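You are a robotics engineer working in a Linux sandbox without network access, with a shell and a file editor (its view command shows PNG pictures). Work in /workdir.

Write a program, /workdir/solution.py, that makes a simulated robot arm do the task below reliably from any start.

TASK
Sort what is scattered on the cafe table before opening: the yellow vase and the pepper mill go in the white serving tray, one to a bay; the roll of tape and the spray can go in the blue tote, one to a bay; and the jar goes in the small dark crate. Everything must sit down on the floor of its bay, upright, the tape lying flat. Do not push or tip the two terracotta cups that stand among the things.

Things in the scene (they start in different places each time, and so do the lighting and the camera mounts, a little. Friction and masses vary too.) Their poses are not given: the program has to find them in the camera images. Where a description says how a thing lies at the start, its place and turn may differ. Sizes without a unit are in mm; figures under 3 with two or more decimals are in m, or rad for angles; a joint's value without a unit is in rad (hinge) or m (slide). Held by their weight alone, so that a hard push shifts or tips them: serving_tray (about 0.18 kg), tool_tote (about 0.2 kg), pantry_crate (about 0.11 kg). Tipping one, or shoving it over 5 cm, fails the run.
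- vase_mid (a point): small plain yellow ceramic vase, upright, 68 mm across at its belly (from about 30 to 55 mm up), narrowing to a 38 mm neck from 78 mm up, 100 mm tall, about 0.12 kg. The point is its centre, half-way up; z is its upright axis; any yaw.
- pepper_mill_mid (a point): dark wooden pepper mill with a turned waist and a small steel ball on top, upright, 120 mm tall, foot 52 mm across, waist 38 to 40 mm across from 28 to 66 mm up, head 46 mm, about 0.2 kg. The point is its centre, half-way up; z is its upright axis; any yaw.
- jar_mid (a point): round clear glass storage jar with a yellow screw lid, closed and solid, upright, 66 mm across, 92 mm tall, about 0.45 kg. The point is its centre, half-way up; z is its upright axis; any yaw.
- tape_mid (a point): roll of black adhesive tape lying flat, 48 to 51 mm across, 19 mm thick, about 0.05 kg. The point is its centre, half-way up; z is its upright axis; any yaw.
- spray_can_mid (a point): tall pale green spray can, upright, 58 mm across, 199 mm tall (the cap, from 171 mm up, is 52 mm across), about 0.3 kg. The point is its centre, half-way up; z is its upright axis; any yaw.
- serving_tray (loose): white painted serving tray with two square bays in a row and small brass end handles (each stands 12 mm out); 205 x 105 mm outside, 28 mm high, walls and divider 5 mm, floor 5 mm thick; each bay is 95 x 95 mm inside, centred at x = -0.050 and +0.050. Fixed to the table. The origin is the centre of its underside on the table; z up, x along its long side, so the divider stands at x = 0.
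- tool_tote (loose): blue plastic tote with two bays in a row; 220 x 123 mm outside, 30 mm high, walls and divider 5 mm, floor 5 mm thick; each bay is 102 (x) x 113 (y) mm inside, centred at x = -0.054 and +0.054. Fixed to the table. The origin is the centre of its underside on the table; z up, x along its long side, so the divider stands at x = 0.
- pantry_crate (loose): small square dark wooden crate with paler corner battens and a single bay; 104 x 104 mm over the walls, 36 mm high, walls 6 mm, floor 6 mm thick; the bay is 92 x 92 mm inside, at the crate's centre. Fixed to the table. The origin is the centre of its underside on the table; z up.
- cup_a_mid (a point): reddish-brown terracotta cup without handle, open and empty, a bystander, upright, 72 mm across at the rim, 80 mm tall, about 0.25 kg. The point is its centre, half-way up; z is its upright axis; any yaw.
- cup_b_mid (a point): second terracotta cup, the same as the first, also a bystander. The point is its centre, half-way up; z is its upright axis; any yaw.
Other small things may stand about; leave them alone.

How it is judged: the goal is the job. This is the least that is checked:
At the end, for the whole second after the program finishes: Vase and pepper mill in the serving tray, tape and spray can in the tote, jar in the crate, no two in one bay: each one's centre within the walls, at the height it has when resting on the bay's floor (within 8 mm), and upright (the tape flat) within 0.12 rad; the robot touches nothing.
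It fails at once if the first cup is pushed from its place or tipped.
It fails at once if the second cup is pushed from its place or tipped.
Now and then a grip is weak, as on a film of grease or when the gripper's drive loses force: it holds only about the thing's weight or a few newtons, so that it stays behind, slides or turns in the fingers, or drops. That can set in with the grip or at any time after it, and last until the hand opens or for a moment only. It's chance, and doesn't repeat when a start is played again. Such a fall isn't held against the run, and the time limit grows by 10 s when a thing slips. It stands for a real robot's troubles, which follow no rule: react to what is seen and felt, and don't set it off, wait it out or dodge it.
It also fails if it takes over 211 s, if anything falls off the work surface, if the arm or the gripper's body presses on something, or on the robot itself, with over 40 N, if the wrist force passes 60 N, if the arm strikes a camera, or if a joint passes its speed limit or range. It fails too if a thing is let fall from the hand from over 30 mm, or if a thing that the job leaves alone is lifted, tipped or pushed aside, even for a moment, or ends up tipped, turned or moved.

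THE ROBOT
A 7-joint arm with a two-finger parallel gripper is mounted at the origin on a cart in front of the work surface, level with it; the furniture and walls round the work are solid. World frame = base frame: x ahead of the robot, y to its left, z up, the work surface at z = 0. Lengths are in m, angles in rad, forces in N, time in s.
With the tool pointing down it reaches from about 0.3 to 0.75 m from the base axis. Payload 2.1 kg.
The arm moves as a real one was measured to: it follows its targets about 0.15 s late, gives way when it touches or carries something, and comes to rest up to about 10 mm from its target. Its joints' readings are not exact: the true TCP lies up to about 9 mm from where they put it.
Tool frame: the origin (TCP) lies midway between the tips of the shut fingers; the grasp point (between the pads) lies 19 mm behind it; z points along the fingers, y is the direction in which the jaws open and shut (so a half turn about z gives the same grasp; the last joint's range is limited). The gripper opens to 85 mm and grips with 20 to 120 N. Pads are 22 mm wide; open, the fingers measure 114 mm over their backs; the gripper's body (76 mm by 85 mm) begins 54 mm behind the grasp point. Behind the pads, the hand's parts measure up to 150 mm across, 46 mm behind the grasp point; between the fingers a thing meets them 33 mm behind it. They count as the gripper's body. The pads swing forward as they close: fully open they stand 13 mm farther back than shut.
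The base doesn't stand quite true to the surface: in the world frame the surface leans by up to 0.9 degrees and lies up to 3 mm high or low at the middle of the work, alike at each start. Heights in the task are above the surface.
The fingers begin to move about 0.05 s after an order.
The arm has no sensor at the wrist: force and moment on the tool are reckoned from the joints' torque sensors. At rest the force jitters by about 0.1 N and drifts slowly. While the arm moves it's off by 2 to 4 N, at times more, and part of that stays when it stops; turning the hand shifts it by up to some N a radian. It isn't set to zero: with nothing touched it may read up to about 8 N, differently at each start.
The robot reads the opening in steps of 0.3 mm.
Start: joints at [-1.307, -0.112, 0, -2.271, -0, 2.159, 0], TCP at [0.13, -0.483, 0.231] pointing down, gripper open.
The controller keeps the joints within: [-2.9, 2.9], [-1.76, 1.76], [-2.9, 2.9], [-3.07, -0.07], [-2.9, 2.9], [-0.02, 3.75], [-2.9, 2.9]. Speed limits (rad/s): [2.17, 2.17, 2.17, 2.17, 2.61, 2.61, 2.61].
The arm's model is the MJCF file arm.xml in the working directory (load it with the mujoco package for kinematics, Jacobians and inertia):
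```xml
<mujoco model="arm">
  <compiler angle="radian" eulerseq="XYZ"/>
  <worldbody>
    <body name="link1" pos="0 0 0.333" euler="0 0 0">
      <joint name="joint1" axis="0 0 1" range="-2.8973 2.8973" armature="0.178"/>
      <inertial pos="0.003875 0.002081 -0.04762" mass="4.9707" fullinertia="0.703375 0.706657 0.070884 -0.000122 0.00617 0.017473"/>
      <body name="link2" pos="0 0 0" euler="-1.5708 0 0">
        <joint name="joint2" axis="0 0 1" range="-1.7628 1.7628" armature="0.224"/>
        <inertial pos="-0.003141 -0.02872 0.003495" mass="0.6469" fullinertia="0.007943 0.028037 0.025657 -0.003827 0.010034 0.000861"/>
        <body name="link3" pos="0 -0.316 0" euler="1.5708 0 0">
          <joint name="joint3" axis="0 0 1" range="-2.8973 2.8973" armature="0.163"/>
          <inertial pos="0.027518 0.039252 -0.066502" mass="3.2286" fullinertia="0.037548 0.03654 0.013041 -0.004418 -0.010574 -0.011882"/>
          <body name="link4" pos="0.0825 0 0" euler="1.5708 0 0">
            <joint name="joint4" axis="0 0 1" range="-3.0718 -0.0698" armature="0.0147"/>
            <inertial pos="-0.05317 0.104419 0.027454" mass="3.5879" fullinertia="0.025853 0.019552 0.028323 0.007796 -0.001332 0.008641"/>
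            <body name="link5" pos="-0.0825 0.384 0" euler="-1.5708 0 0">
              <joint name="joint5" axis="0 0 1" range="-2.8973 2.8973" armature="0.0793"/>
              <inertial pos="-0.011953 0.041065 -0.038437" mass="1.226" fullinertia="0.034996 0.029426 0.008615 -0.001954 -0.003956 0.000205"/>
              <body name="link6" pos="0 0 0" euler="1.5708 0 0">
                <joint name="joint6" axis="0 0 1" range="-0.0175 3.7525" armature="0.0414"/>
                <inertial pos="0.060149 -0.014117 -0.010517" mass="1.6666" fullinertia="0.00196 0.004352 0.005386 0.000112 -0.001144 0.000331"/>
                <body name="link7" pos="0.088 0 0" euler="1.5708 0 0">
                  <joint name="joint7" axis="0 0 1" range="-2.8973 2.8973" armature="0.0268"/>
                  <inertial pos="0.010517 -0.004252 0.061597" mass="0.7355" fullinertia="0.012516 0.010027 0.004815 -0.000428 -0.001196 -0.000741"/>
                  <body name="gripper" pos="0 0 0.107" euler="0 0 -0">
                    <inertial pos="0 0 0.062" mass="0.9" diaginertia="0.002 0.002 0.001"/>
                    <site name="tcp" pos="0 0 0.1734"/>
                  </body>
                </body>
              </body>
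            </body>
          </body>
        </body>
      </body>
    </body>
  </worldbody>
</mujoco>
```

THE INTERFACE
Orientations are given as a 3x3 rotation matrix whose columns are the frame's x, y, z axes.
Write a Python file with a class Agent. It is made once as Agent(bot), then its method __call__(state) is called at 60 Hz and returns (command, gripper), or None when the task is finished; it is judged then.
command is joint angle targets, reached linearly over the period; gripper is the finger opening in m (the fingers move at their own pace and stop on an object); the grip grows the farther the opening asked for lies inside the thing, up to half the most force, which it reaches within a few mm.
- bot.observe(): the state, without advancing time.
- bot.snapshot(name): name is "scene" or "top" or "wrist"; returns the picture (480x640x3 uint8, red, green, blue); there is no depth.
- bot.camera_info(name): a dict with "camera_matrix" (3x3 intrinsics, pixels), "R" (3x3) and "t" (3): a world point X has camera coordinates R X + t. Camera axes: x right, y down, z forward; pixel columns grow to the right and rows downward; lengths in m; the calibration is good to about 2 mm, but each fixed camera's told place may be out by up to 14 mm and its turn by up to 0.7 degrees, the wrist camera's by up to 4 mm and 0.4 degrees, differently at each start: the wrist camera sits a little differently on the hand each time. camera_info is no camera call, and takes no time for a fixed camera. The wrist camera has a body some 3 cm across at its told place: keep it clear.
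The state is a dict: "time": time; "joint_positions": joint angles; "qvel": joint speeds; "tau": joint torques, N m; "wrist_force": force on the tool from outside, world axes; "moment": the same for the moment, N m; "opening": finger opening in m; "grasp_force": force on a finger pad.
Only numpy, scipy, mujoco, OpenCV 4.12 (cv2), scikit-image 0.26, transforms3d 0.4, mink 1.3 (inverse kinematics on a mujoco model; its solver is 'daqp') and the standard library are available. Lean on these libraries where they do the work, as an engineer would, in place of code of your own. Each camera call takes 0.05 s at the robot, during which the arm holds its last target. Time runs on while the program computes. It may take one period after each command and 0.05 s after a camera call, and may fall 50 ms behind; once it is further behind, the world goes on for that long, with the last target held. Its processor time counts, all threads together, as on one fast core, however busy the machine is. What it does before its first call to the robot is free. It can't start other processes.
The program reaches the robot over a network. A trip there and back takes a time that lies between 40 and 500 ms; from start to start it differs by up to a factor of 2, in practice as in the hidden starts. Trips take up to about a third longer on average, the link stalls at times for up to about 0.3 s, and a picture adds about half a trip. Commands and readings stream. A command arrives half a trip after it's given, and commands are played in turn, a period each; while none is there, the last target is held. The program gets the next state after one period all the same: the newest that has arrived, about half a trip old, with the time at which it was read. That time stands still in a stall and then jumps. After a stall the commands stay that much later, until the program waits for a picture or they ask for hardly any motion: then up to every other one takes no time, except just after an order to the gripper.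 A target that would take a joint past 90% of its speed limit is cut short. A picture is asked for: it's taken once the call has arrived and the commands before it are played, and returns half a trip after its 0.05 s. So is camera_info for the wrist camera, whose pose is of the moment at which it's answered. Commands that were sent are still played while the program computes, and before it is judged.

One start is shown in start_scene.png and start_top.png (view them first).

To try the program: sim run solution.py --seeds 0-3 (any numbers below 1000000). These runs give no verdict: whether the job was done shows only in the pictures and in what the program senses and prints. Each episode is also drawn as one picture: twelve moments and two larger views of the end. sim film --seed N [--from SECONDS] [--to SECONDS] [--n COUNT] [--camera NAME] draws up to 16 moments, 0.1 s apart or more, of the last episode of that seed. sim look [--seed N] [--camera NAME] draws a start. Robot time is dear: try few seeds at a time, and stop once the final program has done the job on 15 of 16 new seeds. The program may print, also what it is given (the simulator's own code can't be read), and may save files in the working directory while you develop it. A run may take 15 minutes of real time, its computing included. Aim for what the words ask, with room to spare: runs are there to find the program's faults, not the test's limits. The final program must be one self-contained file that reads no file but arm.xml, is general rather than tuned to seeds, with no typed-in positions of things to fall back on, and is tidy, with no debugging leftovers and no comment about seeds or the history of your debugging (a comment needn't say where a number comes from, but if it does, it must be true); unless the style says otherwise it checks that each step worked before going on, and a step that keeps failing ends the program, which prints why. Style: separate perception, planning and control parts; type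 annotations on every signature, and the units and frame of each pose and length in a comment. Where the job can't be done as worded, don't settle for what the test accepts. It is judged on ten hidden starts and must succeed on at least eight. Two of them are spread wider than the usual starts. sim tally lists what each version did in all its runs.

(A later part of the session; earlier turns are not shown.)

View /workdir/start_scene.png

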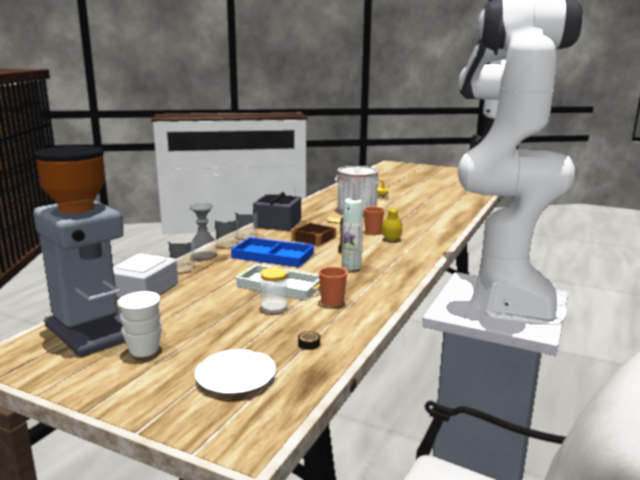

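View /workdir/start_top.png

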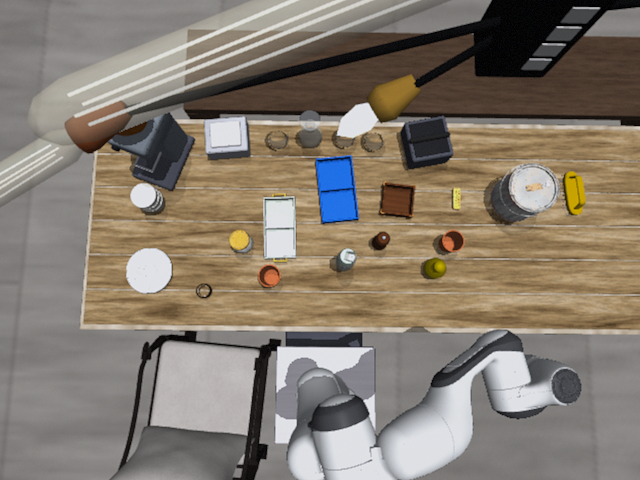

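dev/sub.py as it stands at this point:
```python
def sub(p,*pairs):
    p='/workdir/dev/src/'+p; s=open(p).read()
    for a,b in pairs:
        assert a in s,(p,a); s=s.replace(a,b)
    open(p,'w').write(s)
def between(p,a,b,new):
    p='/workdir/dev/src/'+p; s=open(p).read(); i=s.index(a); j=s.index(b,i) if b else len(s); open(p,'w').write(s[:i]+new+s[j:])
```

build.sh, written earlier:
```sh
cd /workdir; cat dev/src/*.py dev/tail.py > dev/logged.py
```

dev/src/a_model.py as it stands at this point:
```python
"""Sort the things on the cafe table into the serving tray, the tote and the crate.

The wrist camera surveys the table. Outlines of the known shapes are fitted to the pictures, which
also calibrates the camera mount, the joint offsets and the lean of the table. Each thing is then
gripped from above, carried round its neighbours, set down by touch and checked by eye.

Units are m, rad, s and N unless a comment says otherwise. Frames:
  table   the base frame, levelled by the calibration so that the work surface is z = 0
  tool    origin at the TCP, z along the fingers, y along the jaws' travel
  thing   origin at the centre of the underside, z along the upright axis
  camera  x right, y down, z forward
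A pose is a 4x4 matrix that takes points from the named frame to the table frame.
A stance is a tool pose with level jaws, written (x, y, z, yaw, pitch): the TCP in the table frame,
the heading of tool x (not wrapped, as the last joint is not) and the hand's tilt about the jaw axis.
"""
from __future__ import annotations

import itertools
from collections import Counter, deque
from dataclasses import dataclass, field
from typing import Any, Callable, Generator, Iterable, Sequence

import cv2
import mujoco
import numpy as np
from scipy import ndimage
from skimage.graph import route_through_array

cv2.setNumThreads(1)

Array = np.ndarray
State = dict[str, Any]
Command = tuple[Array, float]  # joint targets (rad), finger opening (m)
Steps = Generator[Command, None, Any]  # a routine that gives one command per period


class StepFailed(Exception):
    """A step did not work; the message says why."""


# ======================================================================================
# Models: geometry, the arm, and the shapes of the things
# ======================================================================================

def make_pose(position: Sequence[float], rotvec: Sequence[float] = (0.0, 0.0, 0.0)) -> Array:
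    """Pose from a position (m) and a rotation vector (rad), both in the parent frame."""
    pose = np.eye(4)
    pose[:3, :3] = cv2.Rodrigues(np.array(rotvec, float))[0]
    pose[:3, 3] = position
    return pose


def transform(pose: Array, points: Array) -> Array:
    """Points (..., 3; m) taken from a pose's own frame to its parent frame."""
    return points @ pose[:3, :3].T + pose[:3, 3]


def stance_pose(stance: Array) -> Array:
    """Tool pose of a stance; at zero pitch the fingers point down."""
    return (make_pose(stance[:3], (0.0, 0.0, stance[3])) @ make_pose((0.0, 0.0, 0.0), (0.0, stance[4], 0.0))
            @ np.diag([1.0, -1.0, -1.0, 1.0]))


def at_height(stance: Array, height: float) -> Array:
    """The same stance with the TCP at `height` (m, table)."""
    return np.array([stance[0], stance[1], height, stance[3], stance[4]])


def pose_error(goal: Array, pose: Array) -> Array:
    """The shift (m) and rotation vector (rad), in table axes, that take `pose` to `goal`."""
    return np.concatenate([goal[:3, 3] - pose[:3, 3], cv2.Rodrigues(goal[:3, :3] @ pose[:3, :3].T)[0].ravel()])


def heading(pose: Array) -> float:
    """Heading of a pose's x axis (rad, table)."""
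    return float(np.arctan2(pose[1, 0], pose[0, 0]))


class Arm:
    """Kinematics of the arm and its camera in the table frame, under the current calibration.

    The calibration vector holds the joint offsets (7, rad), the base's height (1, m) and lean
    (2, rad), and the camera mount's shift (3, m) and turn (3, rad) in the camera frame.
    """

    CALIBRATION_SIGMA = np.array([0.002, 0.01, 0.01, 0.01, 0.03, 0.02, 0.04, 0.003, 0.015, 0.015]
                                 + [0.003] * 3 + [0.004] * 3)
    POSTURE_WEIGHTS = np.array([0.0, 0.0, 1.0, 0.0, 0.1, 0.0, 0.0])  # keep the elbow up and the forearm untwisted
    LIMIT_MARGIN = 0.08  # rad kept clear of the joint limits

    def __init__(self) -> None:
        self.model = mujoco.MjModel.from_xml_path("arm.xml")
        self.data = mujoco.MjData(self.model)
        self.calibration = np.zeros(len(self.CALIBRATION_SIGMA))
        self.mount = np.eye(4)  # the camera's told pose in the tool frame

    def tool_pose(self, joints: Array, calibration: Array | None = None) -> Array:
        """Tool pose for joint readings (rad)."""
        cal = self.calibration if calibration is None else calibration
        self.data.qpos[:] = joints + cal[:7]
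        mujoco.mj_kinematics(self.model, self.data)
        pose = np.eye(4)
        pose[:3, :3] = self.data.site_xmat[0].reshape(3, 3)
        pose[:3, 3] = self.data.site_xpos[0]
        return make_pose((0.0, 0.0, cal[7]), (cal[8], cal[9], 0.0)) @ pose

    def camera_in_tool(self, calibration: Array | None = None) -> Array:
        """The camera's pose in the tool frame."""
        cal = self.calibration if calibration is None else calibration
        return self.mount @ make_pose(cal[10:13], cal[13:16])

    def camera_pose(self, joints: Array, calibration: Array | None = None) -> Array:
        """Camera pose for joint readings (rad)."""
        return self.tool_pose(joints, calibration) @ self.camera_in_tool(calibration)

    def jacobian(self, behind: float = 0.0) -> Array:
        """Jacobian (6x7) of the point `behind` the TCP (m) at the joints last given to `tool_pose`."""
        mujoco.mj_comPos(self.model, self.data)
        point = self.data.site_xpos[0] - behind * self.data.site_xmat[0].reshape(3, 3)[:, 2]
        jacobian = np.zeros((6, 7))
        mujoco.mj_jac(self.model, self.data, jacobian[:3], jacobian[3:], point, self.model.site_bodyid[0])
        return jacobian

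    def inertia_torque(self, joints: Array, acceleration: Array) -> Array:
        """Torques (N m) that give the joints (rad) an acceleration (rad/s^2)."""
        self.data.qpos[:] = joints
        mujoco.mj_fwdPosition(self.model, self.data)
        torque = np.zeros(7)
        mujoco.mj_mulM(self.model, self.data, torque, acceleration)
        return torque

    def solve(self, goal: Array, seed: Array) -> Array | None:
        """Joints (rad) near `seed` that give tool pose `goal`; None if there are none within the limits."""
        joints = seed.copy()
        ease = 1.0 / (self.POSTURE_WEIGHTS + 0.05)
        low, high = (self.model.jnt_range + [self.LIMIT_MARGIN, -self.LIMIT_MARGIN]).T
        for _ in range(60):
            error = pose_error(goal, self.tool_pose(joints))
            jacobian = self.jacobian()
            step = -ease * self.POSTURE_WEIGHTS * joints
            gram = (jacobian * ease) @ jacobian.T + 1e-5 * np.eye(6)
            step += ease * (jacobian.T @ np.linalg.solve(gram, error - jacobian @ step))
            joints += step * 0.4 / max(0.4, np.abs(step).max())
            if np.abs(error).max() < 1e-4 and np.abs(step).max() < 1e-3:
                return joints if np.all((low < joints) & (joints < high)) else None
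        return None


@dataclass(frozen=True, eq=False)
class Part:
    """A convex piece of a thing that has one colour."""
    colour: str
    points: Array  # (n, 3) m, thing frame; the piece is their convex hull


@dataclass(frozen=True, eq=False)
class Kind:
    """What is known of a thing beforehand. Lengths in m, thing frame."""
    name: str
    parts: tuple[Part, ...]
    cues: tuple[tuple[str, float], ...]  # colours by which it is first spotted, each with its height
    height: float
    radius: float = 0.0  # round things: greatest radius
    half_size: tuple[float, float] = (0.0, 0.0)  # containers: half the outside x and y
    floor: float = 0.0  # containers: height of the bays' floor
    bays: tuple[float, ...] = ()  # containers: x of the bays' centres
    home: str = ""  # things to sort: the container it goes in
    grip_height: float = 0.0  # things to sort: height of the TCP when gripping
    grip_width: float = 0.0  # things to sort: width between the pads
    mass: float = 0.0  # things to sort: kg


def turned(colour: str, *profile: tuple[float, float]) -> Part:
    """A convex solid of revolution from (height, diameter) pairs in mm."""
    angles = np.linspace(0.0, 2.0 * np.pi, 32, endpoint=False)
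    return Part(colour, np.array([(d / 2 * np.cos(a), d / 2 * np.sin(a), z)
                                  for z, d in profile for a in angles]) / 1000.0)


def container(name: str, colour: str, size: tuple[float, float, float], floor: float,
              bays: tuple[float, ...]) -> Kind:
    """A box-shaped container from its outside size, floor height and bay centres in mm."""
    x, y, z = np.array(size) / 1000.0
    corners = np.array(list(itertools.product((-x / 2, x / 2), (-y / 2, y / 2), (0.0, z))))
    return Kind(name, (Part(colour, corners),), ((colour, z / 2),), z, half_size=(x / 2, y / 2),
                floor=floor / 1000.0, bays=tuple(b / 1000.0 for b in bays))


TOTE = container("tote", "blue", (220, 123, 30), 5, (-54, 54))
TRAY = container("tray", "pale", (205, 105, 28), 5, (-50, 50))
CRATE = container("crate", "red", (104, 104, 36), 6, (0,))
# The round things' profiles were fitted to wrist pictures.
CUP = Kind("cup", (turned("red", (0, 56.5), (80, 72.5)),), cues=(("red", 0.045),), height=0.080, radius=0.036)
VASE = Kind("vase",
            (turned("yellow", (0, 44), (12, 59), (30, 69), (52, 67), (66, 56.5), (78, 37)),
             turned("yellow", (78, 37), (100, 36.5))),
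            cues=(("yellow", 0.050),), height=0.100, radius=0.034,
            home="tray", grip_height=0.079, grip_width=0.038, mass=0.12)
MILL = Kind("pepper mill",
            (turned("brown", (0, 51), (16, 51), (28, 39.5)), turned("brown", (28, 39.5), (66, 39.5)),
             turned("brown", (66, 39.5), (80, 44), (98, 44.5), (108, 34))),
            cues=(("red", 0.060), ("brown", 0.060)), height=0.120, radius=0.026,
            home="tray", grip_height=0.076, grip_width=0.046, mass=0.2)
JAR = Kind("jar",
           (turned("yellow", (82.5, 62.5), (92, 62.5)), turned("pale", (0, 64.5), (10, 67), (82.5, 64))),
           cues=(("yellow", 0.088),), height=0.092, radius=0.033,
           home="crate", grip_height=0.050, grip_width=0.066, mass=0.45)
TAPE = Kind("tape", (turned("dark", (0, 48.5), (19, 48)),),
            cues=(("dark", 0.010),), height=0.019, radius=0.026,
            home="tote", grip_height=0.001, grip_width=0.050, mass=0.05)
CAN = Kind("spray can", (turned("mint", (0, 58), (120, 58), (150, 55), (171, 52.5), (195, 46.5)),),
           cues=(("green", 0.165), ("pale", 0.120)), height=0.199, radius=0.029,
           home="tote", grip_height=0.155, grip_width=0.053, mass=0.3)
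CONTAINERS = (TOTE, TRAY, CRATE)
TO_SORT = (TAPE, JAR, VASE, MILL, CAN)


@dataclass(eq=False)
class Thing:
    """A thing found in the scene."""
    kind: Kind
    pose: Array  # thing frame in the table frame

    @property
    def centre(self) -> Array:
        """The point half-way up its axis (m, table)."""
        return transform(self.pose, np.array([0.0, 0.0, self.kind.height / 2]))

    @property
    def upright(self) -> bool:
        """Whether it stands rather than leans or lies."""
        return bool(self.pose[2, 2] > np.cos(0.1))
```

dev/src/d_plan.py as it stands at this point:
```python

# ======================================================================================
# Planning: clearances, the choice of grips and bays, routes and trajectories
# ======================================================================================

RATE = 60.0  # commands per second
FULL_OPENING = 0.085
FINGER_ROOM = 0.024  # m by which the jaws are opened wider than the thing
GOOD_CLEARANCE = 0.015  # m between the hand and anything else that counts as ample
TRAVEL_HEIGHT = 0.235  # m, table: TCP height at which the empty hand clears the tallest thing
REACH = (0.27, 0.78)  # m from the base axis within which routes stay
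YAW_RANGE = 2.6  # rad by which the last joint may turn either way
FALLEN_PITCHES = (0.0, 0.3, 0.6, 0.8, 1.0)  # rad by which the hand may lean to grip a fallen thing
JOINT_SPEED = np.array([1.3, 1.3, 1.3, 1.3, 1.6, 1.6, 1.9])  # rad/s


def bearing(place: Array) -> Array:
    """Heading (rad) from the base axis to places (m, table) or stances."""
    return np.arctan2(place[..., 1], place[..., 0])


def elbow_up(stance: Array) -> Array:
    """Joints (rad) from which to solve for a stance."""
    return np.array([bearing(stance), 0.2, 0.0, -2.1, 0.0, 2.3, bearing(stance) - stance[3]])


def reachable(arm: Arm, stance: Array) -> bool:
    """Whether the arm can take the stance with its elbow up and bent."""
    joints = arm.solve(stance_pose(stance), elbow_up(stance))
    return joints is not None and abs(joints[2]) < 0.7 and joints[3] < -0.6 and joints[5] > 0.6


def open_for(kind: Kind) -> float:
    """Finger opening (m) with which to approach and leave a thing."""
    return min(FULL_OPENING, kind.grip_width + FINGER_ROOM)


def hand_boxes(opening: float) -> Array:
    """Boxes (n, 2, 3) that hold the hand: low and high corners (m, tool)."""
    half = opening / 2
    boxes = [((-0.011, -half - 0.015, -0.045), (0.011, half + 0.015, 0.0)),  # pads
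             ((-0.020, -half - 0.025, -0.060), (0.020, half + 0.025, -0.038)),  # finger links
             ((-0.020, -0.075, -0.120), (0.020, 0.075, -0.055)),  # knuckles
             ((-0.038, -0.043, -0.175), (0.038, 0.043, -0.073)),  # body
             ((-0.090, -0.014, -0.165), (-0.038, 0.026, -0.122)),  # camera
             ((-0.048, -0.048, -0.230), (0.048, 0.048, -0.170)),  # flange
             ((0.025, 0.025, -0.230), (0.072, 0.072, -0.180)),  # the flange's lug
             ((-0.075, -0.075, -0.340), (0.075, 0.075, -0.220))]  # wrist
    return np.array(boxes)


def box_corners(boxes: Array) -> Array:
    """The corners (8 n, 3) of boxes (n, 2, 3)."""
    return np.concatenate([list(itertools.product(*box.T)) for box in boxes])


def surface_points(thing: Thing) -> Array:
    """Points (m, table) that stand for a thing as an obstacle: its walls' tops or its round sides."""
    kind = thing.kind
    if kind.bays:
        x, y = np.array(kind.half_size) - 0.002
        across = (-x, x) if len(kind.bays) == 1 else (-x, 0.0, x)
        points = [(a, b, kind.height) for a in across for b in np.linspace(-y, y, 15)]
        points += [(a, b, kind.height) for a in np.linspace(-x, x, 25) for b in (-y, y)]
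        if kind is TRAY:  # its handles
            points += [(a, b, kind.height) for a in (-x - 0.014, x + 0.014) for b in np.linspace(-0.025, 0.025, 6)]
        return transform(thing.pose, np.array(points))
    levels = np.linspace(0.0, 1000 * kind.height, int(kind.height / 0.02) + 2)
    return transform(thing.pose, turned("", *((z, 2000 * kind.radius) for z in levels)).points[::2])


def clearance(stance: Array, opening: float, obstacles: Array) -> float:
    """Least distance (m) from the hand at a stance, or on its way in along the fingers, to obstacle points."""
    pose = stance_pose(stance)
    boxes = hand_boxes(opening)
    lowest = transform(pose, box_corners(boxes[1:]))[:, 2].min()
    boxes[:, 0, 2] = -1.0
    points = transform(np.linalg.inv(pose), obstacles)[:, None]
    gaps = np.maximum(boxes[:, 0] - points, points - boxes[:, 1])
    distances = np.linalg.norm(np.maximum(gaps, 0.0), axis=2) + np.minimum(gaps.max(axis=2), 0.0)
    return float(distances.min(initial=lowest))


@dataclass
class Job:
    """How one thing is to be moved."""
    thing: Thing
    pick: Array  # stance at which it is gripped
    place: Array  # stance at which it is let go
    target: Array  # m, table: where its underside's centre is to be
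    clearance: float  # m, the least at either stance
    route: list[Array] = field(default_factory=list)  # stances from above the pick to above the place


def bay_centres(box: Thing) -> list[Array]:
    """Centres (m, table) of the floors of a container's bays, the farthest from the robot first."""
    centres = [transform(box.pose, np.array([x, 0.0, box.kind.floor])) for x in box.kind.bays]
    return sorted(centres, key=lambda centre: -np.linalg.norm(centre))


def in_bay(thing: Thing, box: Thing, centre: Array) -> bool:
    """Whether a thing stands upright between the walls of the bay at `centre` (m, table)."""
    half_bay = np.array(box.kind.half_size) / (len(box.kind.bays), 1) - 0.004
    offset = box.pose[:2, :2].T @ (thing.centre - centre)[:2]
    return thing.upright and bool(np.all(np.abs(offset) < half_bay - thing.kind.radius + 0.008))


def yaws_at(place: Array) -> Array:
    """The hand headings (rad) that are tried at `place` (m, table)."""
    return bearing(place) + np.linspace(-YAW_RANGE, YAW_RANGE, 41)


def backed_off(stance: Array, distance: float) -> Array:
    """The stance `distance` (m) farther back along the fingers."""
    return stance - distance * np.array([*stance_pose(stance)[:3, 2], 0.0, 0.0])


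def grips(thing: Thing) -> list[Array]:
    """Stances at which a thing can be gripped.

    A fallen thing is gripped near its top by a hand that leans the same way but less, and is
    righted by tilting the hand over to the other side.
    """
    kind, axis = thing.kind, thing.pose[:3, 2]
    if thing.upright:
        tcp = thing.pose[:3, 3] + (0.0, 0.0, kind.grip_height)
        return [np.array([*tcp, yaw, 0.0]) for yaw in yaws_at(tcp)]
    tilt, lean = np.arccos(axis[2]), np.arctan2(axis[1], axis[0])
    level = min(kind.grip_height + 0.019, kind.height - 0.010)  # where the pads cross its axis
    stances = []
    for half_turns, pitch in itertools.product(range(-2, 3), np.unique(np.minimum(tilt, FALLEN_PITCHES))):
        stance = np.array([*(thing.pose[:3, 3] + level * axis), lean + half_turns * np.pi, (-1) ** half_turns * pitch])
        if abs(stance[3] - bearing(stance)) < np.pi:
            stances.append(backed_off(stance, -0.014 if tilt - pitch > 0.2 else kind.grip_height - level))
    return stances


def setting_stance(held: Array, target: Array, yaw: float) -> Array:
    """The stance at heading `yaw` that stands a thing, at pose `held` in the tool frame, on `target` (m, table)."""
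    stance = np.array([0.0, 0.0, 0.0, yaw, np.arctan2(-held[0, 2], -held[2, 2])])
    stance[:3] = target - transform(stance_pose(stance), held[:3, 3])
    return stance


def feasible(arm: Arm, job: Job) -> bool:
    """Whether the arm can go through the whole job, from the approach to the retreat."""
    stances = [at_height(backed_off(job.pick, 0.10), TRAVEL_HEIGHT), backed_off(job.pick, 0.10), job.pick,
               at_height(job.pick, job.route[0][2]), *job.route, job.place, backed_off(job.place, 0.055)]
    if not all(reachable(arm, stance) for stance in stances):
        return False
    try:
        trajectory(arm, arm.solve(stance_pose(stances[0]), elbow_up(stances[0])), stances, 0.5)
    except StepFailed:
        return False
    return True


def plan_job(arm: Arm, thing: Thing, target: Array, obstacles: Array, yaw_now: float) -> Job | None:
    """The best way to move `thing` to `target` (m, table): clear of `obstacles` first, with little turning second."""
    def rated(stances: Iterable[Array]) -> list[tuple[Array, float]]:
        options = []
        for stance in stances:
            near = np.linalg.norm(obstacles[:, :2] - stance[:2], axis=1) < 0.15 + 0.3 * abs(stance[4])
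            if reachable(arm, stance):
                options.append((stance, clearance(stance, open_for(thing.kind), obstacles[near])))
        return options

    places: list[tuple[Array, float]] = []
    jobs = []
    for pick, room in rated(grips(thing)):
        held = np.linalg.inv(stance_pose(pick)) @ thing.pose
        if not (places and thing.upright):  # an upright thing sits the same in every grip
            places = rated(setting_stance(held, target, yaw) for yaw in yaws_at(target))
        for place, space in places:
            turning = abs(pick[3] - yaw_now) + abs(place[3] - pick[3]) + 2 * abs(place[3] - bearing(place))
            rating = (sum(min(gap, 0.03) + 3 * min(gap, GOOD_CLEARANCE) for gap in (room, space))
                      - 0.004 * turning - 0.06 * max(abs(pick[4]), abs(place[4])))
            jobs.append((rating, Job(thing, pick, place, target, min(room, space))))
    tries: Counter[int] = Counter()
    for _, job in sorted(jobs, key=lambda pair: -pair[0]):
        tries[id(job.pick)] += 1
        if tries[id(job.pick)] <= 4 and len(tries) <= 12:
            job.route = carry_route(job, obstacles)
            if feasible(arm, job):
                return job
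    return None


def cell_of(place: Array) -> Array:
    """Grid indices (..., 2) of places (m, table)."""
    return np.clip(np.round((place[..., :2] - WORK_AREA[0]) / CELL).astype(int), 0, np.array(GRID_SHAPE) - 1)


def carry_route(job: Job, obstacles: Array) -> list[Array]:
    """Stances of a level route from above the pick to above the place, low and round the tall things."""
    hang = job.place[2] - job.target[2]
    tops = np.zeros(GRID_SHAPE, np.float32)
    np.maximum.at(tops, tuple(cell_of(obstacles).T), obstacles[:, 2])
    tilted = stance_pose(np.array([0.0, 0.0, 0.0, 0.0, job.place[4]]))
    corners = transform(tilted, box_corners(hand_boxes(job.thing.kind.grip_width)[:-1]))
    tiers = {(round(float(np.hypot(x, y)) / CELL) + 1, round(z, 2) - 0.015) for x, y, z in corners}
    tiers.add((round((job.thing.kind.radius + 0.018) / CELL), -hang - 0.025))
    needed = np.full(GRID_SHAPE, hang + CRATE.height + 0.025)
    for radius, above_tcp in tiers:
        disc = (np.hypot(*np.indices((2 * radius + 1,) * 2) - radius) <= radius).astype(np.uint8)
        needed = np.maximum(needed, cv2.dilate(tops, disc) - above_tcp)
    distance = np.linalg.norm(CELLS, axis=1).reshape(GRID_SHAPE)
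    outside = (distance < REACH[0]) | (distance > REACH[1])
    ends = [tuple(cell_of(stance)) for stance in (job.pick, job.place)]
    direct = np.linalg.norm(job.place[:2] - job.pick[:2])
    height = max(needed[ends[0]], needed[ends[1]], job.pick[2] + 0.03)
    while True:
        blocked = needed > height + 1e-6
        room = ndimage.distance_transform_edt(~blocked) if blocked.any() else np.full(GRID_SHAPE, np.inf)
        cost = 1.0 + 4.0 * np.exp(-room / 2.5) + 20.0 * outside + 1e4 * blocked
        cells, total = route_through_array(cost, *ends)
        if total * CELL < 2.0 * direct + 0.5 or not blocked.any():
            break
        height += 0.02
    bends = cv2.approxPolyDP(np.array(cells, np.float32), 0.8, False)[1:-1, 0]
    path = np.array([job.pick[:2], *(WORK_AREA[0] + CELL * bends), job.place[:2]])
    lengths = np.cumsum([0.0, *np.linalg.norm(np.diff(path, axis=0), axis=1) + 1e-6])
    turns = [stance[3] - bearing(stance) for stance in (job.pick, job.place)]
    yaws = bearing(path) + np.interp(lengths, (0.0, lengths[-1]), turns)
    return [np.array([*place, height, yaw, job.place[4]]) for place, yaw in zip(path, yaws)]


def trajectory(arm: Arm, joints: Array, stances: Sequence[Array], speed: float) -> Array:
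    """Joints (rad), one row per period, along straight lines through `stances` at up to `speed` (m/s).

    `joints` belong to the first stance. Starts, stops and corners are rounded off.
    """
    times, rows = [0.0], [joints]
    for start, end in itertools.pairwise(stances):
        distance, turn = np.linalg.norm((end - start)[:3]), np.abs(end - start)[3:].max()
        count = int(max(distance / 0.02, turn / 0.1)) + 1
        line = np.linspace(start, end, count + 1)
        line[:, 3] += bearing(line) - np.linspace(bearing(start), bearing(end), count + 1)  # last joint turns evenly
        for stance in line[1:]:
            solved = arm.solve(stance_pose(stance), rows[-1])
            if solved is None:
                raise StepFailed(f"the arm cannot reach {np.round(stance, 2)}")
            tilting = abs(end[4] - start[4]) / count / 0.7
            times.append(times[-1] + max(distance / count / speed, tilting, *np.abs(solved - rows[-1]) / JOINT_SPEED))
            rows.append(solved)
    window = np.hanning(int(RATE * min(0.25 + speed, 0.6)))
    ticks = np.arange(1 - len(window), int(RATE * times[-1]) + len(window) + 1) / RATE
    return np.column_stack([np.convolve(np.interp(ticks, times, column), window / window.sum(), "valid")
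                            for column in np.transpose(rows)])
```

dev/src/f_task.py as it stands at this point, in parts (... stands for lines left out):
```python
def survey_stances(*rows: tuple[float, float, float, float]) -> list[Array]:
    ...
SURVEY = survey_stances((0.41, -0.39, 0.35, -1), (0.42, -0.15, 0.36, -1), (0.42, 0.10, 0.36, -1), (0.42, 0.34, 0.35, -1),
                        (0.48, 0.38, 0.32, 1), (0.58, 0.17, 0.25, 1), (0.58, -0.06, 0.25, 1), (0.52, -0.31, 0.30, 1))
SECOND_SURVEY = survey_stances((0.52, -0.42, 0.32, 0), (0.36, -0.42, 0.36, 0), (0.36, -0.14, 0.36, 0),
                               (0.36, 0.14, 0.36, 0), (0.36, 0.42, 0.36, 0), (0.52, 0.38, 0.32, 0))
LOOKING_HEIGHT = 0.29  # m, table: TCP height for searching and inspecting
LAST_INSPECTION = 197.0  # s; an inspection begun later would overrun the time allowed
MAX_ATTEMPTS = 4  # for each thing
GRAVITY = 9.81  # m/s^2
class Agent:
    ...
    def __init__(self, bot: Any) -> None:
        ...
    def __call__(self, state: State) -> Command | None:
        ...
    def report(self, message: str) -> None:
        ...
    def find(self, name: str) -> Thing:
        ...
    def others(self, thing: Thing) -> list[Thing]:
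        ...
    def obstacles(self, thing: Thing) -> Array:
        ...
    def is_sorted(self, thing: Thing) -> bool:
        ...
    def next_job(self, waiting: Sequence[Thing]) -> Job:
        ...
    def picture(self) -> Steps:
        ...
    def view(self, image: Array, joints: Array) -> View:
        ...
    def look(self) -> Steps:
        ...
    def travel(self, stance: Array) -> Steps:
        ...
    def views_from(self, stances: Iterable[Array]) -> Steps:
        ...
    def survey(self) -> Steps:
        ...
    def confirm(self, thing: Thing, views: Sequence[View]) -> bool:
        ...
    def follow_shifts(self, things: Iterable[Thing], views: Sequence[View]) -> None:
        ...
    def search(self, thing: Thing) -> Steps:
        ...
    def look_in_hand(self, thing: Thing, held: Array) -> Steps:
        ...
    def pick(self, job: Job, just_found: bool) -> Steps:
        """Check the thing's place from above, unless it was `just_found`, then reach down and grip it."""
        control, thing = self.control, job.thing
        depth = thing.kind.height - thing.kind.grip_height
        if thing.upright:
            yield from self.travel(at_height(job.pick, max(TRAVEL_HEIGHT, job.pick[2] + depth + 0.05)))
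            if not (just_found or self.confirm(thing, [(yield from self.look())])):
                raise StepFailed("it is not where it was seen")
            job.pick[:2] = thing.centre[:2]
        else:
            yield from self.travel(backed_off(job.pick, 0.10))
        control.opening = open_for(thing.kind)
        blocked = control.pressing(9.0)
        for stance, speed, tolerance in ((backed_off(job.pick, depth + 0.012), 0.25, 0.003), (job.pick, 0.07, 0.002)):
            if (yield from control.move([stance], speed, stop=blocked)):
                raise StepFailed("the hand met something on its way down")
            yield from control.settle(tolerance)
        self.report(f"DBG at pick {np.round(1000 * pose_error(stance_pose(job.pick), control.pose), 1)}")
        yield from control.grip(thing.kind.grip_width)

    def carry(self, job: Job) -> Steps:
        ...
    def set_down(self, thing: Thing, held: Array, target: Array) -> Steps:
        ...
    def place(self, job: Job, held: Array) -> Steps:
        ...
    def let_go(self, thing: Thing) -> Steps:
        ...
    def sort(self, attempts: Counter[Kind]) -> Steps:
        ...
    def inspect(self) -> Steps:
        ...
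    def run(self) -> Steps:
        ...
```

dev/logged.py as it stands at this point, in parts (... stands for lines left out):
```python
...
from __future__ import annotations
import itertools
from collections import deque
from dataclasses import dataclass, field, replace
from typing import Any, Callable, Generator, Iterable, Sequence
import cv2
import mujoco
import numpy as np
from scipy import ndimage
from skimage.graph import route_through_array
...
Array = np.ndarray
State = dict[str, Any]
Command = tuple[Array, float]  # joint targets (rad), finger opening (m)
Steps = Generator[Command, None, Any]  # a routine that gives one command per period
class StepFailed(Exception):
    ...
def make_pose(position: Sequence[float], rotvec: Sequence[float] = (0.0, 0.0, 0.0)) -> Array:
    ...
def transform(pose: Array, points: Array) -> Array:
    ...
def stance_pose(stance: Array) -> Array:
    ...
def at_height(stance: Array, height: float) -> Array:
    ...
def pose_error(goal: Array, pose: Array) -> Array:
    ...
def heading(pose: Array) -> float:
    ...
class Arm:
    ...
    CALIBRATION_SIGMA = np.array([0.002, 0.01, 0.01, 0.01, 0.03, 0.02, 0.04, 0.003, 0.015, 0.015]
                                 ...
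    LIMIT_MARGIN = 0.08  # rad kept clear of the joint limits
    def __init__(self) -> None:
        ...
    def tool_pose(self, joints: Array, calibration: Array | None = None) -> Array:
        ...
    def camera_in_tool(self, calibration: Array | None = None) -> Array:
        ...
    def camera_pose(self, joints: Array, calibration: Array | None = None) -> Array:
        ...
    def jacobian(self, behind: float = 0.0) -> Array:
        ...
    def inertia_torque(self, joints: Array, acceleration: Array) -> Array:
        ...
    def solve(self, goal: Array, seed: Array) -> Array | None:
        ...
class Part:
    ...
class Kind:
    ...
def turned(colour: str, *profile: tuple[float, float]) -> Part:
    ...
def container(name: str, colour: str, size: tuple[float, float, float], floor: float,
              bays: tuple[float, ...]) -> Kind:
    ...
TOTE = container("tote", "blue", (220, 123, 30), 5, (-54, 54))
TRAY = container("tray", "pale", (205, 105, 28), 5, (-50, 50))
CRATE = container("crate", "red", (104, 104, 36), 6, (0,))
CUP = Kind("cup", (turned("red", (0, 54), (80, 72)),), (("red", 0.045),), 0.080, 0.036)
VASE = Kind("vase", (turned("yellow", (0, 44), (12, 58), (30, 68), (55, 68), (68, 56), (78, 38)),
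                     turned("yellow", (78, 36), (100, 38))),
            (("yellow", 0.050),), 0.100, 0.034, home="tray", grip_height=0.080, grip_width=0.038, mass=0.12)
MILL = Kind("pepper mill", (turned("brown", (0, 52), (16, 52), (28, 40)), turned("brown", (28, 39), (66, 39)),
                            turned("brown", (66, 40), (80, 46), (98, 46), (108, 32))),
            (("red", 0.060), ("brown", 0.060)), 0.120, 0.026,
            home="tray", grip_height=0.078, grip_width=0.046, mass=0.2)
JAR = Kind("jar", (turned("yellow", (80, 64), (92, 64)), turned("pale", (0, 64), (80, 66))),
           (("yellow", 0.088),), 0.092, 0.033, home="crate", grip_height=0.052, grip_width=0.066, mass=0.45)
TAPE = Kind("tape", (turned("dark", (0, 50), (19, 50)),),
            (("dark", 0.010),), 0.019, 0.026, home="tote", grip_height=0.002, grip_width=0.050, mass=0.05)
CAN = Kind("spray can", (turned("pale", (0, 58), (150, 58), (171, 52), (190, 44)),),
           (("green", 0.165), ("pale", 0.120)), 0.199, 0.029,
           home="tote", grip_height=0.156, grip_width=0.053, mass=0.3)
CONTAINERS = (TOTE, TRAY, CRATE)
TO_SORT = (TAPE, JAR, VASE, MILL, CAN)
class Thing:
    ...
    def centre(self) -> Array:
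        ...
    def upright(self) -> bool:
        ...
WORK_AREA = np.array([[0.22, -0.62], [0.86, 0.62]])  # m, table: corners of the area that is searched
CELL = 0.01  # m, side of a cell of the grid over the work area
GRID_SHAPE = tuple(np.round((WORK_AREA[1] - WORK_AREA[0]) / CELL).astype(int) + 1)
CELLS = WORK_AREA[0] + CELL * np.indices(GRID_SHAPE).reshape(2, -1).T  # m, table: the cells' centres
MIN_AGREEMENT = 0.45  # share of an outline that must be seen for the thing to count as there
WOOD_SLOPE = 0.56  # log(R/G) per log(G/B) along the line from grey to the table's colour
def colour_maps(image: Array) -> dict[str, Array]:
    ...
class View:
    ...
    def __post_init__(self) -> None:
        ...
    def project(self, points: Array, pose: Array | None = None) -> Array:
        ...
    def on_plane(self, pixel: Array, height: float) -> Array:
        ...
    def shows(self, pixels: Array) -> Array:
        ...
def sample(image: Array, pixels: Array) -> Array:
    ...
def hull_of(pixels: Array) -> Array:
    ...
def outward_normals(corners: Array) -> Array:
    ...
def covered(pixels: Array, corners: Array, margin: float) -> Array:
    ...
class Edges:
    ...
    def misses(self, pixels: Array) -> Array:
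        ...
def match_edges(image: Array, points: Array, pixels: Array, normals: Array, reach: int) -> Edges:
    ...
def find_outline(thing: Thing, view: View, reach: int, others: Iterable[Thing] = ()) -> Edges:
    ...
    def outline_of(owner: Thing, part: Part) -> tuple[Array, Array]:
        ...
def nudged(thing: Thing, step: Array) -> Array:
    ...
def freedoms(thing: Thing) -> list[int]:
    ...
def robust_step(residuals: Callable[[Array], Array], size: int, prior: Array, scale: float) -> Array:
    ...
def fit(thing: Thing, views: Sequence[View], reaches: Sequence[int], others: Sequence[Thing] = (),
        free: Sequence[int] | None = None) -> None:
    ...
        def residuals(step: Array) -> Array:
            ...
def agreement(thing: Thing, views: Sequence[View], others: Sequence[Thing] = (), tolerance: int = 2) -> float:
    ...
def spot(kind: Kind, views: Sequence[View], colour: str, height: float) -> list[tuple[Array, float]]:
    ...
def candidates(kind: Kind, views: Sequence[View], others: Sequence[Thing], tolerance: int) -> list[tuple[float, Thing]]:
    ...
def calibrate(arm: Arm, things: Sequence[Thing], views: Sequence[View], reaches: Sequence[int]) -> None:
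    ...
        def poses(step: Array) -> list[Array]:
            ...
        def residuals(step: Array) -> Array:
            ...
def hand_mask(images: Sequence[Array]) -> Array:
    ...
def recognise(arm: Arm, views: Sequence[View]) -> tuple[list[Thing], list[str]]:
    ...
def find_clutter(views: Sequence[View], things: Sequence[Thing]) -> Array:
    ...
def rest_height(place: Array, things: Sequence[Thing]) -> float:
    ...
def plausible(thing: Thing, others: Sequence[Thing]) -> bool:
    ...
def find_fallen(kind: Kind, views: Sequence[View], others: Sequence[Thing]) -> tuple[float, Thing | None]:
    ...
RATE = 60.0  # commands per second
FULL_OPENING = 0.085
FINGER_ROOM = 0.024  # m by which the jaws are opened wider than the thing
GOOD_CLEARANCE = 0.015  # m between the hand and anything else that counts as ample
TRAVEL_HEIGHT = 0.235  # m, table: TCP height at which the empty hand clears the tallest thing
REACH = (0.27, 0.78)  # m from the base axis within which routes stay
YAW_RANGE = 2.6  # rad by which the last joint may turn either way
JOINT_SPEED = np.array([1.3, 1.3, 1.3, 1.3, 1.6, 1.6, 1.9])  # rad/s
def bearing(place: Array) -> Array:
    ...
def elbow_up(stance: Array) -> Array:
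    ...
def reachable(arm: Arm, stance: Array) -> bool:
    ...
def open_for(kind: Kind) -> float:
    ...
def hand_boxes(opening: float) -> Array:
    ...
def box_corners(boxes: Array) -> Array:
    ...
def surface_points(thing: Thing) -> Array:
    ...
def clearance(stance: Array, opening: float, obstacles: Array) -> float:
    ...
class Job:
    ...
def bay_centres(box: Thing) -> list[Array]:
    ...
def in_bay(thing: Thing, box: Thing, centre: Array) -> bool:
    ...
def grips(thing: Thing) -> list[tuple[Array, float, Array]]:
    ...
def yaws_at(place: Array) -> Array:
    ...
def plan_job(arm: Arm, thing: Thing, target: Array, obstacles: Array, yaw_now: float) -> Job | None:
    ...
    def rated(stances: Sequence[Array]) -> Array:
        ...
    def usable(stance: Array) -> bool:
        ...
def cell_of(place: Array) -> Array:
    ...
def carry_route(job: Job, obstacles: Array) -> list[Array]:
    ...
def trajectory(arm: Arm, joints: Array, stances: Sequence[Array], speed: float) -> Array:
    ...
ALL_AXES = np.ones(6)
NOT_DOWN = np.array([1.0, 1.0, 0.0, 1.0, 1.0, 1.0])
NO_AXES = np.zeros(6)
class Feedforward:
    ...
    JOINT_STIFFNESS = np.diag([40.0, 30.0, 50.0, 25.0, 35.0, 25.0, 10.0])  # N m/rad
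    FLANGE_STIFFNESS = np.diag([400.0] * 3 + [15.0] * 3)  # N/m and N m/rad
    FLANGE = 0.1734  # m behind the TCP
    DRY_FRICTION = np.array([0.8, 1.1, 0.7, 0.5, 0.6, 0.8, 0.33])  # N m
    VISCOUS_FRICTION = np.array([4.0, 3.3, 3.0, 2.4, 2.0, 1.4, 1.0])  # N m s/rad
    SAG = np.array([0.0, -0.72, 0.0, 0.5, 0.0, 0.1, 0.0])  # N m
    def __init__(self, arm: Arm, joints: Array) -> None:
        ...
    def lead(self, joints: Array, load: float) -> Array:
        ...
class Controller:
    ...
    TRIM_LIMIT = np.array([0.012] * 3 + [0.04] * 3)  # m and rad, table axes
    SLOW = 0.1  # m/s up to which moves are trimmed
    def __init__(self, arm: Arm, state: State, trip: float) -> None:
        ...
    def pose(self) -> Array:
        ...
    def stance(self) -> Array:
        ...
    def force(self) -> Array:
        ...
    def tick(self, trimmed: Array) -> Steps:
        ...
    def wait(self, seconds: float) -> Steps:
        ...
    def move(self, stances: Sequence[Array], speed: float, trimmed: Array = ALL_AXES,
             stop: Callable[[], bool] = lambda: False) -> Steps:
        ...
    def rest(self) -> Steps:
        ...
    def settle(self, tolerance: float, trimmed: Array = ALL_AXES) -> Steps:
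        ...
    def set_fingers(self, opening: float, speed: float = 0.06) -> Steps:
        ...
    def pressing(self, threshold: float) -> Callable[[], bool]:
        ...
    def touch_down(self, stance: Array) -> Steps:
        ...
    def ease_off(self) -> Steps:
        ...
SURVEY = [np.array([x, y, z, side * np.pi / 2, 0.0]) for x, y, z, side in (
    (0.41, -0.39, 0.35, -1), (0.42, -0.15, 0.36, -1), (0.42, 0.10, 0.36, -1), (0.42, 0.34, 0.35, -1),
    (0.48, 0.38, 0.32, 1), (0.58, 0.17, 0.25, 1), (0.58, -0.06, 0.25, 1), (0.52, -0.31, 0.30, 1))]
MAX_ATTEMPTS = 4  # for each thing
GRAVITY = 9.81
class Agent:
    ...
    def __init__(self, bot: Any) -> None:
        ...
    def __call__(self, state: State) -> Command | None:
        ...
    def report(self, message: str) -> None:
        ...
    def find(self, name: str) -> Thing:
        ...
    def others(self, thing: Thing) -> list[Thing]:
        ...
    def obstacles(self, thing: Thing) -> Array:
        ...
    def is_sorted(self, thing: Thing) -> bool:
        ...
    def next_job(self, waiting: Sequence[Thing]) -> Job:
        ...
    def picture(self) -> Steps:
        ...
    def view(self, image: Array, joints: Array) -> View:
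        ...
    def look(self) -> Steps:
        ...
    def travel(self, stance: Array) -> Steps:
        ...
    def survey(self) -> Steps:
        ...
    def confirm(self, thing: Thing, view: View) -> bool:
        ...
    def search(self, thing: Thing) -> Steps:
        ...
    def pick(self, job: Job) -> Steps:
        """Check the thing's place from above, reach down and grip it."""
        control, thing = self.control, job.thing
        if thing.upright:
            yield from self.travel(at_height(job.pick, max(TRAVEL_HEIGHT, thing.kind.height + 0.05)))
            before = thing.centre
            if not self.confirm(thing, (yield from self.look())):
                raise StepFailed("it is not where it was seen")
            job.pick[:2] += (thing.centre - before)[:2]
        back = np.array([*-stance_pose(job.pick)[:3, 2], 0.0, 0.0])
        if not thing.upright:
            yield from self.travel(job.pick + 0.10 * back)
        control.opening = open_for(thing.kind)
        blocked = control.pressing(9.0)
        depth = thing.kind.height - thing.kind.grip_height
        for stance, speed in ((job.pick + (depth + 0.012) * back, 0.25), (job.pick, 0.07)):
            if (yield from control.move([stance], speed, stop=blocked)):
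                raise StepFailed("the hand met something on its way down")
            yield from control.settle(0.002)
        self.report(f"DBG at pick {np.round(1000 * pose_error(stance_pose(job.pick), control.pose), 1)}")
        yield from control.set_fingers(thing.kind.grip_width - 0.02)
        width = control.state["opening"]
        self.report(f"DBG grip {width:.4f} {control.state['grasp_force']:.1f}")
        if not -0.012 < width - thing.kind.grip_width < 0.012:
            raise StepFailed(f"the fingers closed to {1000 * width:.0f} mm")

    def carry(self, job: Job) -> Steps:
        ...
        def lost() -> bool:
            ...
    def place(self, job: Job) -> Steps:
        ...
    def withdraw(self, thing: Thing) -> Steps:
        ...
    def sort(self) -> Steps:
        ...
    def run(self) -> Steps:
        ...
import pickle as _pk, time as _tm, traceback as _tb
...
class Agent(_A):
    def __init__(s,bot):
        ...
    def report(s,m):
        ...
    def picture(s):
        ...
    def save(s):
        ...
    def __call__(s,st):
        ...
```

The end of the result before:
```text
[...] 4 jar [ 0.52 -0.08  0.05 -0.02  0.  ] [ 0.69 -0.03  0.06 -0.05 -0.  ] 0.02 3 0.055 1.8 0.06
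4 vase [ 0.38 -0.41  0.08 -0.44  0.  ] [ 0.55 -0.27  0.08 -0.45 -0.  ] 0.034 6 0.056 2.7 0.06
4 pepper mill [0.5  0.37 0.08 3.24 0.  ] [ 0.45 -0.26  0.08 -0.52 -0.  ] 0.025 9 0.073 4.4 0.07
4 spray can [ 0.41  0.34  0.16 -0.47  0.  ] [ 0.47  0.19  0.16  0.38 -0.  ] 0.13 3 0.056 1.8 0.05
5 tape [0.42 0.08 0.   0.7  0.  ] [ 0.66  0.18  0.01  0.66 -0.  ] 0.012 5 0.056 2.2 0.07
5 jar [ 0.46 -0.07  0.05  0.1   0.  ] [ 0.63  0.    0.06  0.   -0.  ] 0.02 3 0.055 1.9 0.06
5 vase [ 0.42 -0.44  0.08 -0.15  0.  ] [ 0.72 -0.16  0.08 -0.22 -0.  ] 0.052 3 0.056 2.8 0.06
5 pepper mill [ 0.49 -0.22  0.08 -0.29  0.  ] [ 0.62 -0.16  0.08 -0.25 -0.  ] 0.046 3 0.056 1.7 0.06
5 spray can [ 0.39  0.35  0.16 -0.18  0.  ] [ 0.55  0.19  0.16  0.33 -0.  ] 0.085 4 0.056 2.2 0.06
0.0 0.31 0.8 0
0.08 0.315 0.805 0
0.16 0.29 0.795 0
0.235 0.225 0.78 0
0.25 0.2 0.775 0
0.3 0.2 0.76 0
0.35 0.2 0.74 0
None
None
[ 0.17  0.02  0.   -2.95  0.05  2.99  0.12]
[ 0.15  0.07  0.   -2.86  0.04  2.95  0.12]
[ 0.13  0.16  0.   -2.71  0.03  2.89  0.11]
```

```bash
cd /workdir/dev; python - <<'EOF'
from sub import *
sub('a_model.py',("LIMIT_MARGIN = 0.08","LIMIT_MARGIN = 0.06"))
between('d_plan.py','def grips(','def setting_stance','''def grips(thing: Thing, slant: float = 0.0) -> list[Array]:
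    """Stances at which a thing can be gripped; an upright one with the hand pitched by `slant` (rad).

    A fallen thing is gripped near its top by a hand that leans the same way but less, and is
    righted by tilting the hand over to the other side.
    """
    kind, axis = thing.kind, thing.pose[:3, 2]
    level = min(kind.grip_height + 0.019, kind.height - 0.010)  # m up its axis, where the pads cross it
    crossing = thing.pose[:3, 3] + level * axis
    if thing.upright:
        return [backed_off(np.array([*crossing, yaw, slant]), kind.grip_height - level + 0.008 * abs(slant))
                for yaw in yaws_at(crossing)]
    tilt, lean = np.arccos(axis[2]), np.arctan2(axis[1], axis[0])
    stances = []
    for half_turns, pitch in itertools.product(range(-2, 3), np.unique(np.minimum(tilt, FALLEN_PITCHES))):
        stance = np.array([*crossing, lean + half_turns * np.pi, (-1) ** half_turns * pitch])
        if abs(stance[3] - bearing(stance)) < np.pi:
            stances.append(backed_off(stance, -0.014 if tilt - pitch > 0.2 else kind.grip_height - level))
    return stances


''')
sub('d_plan.py',("    for pick, room in rated(grips(thing)):","    for pick, room in rated(grips(thing)) or rated(grips(thing, slant=0.3)):  # a slant reaches nearer the base"))
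sub('f_task.py',('''            if not (just_found or self.confirm(thing, [(yield from self.look())])):
                raise StepFailed("it is not where it was seen")
            job.pick[:2] = thing.centre[:2]
''','''            before = thing.centre
            if not (just_found or self.confirm(thing, [(yield from self.look())])):
                raise StepFailed("it is not where it was seen")
            job.pick[:3] += thing.centre - before
'''))
EOF
cat > topple_tail.py <<'EOF'


_B=Agent
class Agent(_B):
    """Dev only: lays things over on purpose, then lets the normal recovery deal with them."""
    def topple(s,thing):
        c=s.control; k=thing.kind; obs=s.obstacles(thing); rng=np.random.default_rng(int(abs(thing.centre[0])*1e3))
        for _ in range(3000):
            p=np.array([rng.uniform(.33,.62),rng.uniform(-.4,.4),0]); yaw=bearing(p)+rng.uniform(-2.4,2.4); side=rng.choice([-1,1])
            d=side*np.array([np.cos(yaw),np.sin(yaw),0]); line=p+np.outer(np.linspace(0,k.height+.05,8),d)
            if np.linalg.norm(obs[:,None,:2]-line[None,:,:2],axis=2).min()<k.radius+.05 or line[-1,0]<.31 or np.linalg.norm(line[-1])>.68: continue
            job=plan_job(s.arm,thing,p,obs,c.stance[3])
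            if not job: continue
            job.place[3]=yaw; job.route=carry_route(job,obs); a=side*{'jar':.8,'vase':.7,'tape':0}.get(k.name,.55)
            st=np.array([*(p+d*k.grip_height*abs(np.sin(a))),yaw,a]); st[2]=k.grip_height*np.cos(a)+k.radius*abs(np.sin(a))
            if feasible(s.arm,job) and reachable(s.arm,st) and clearance(st,.085,obs)>.02: break
        else: return
        yield from s.pick(job,False); yield from s.carry(job)
        yield from c.move([at_height(st,st[2]+.04)],.15); yield from c.touch_down(st)
        thing.pose=make_pose(p); yield from s.let_go(thing); s.report(f'TOPPLED {k.name} at {p.round(2)} towards {d.round(2)}')
        yield from s.search(thing)
    def run(s):
        global TO_SORT
        try:
            yield from s.survey()
            n=int(s.find('tote').centre[0]*200)%2
            TO_SORT=KINDS_TO_TOPPLE
            for k in TO_SORT: yield from s.topple(s.find(k.name))
            yield from s.sort(Counter())
        except StepFailed as e: s.report(f'giving up: {e}')
EOF
cat >> build.sh <<'EOF'
(cat dev/logged.py dev/topple_tail.py; echo "KINDS_TO_TOPPLE=(MILL,CAN)") > dev/topple_a.py
(cat dev/logged.py dev/topple_tail.py; echo "KINDS_TO_TOPPLE=(JAR,VASE)") > dev/topple_b.py
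EOF
sh build.sh; cd ..; (sim run dev/topple_a.py --seeds 7-8; sim run dev/topple_b.py --seeds 9-10) | cut -c1-170
```

```text
seed 7: ran (26.98 s, 2.49 s of it while the program computed)
  peaks (forces smoothed over 0.04 s; joint_speed as a share of its limit): {'wrist_N': 6.47, 'joint_speed': 0.73}
  printed:
    delay 0.35
      21.4 s  DBG confirm pepper mill 0.80 [ 0.3 -0.3  0. ]
      24.4 s  DBG at pick [-0.5  0.4 -1.9  0.4  1.2  0.8]
      25.5 s  giving up: the fingers closed to 44 mm with 16 N
    dev/data/run_1799224136914.pkl [0.0, 3.6, -2.4, -3.5, 18.5, -11.8, -26.3, -0.4, -10.0, -0.0, 0.5, -1.1, 0.2, 3.2, 0.6, -0.2]
seed 8: ran (25.92 s, 1.79 s of it while the program computed)
  peaks (forces smoothed over 0.04 s; joint_speed as a share of its limit): {'wrist_N': 5.41, 'joint_speed': 0.73}
  printed:
    delay 0.35
      20.4 s  DBG confirm pepper mill 0.80 [ 0.2 -0.2  0. ]
      23.4 s  DBG at pick [-0.6  0.4 -1.8  1.8  1.5 -1.2]
      24.4 s  giving up: the fingers closed to 44 mm with 13 N
    dev/data/run_1799224135241.pkl [0.0, 2.7, -2.6, -4.5, 18.8, -11.1, -34.1, -0.6, -11.0, -0.6, 1.0, -2.1, 0.1, 0.7, -1.6, -1.0]
seed 7 drawn, picture: /workdir/pics/film_15_7.png
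seed 8 drawn, picture: /workdir/pics/film_15_8.png
2 run
seed 9: ran (60.13 s, 2.51 s of it while the program computed)
  peaks (forces smoothed over 0.04 s; joint_speed as a share of its limit): {'wrist_N': 6.25, 'joint_speed': 0.73}
  printed:
    delay 0.35
      20.4 s  DBG confirm jar 0.86 [-0.1 -0.4  0. ]
      23.6 s  DBG at pick [-0.5  0.3 -1.9  1.3  1.5  0.1]
      26.0 s  DBG held 0.75 1.0 0.010
      36.5 s  TOPPLED jar at [0.34 0.14 0.  ] towards [-0.02 -1.    0.  ]
      41.1 s  DBG search 0.00 None None
      58.0 s  DBG search 0.00 None None
      58.0 s  giving up: lost sight of the jar
    dev/data/run_1799224203354.pkl [0.0, 4.8, -0.3, -1.6, 20.1, -11.5, -32.7, -0.8, -9.3, -1.0, -1.9, -1.2, 0.5, -2.8, -0.6, -0.3]
seed 10: ran (28.39 s, 1.82 s of it while the program computed)
  peaks (forces smoothed over 0.04 s; joint_speed as a share of its limit): {'wrist_N': 7.45, 'joint_speed': 0.73}
  printed:
    delay 0.35
      21.3 s  DBG confirm jar 0.86 [-0.  -0.1  0. ]
      24.5 s  DBG at pick [-0.4  0.2 -1.8 -0.1  1.1  0. ]
      26.6 s  giving up: it slipped out of the hand
    dev/data/run_1799224181607.pkl [-0.0, 4.5, -0.9, -2.5, 19.2, -12.7, -29.8, 0.3, -10.5, -2.4, 2.1, -2.8, -1.2, 0.7, 3.4, 0.4]
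seed 9 drawn, picture: /workdir/pics/film_17_9.png
seed 10 drawn, picture: /workdir/pics/film_17_10.png
2 run
```

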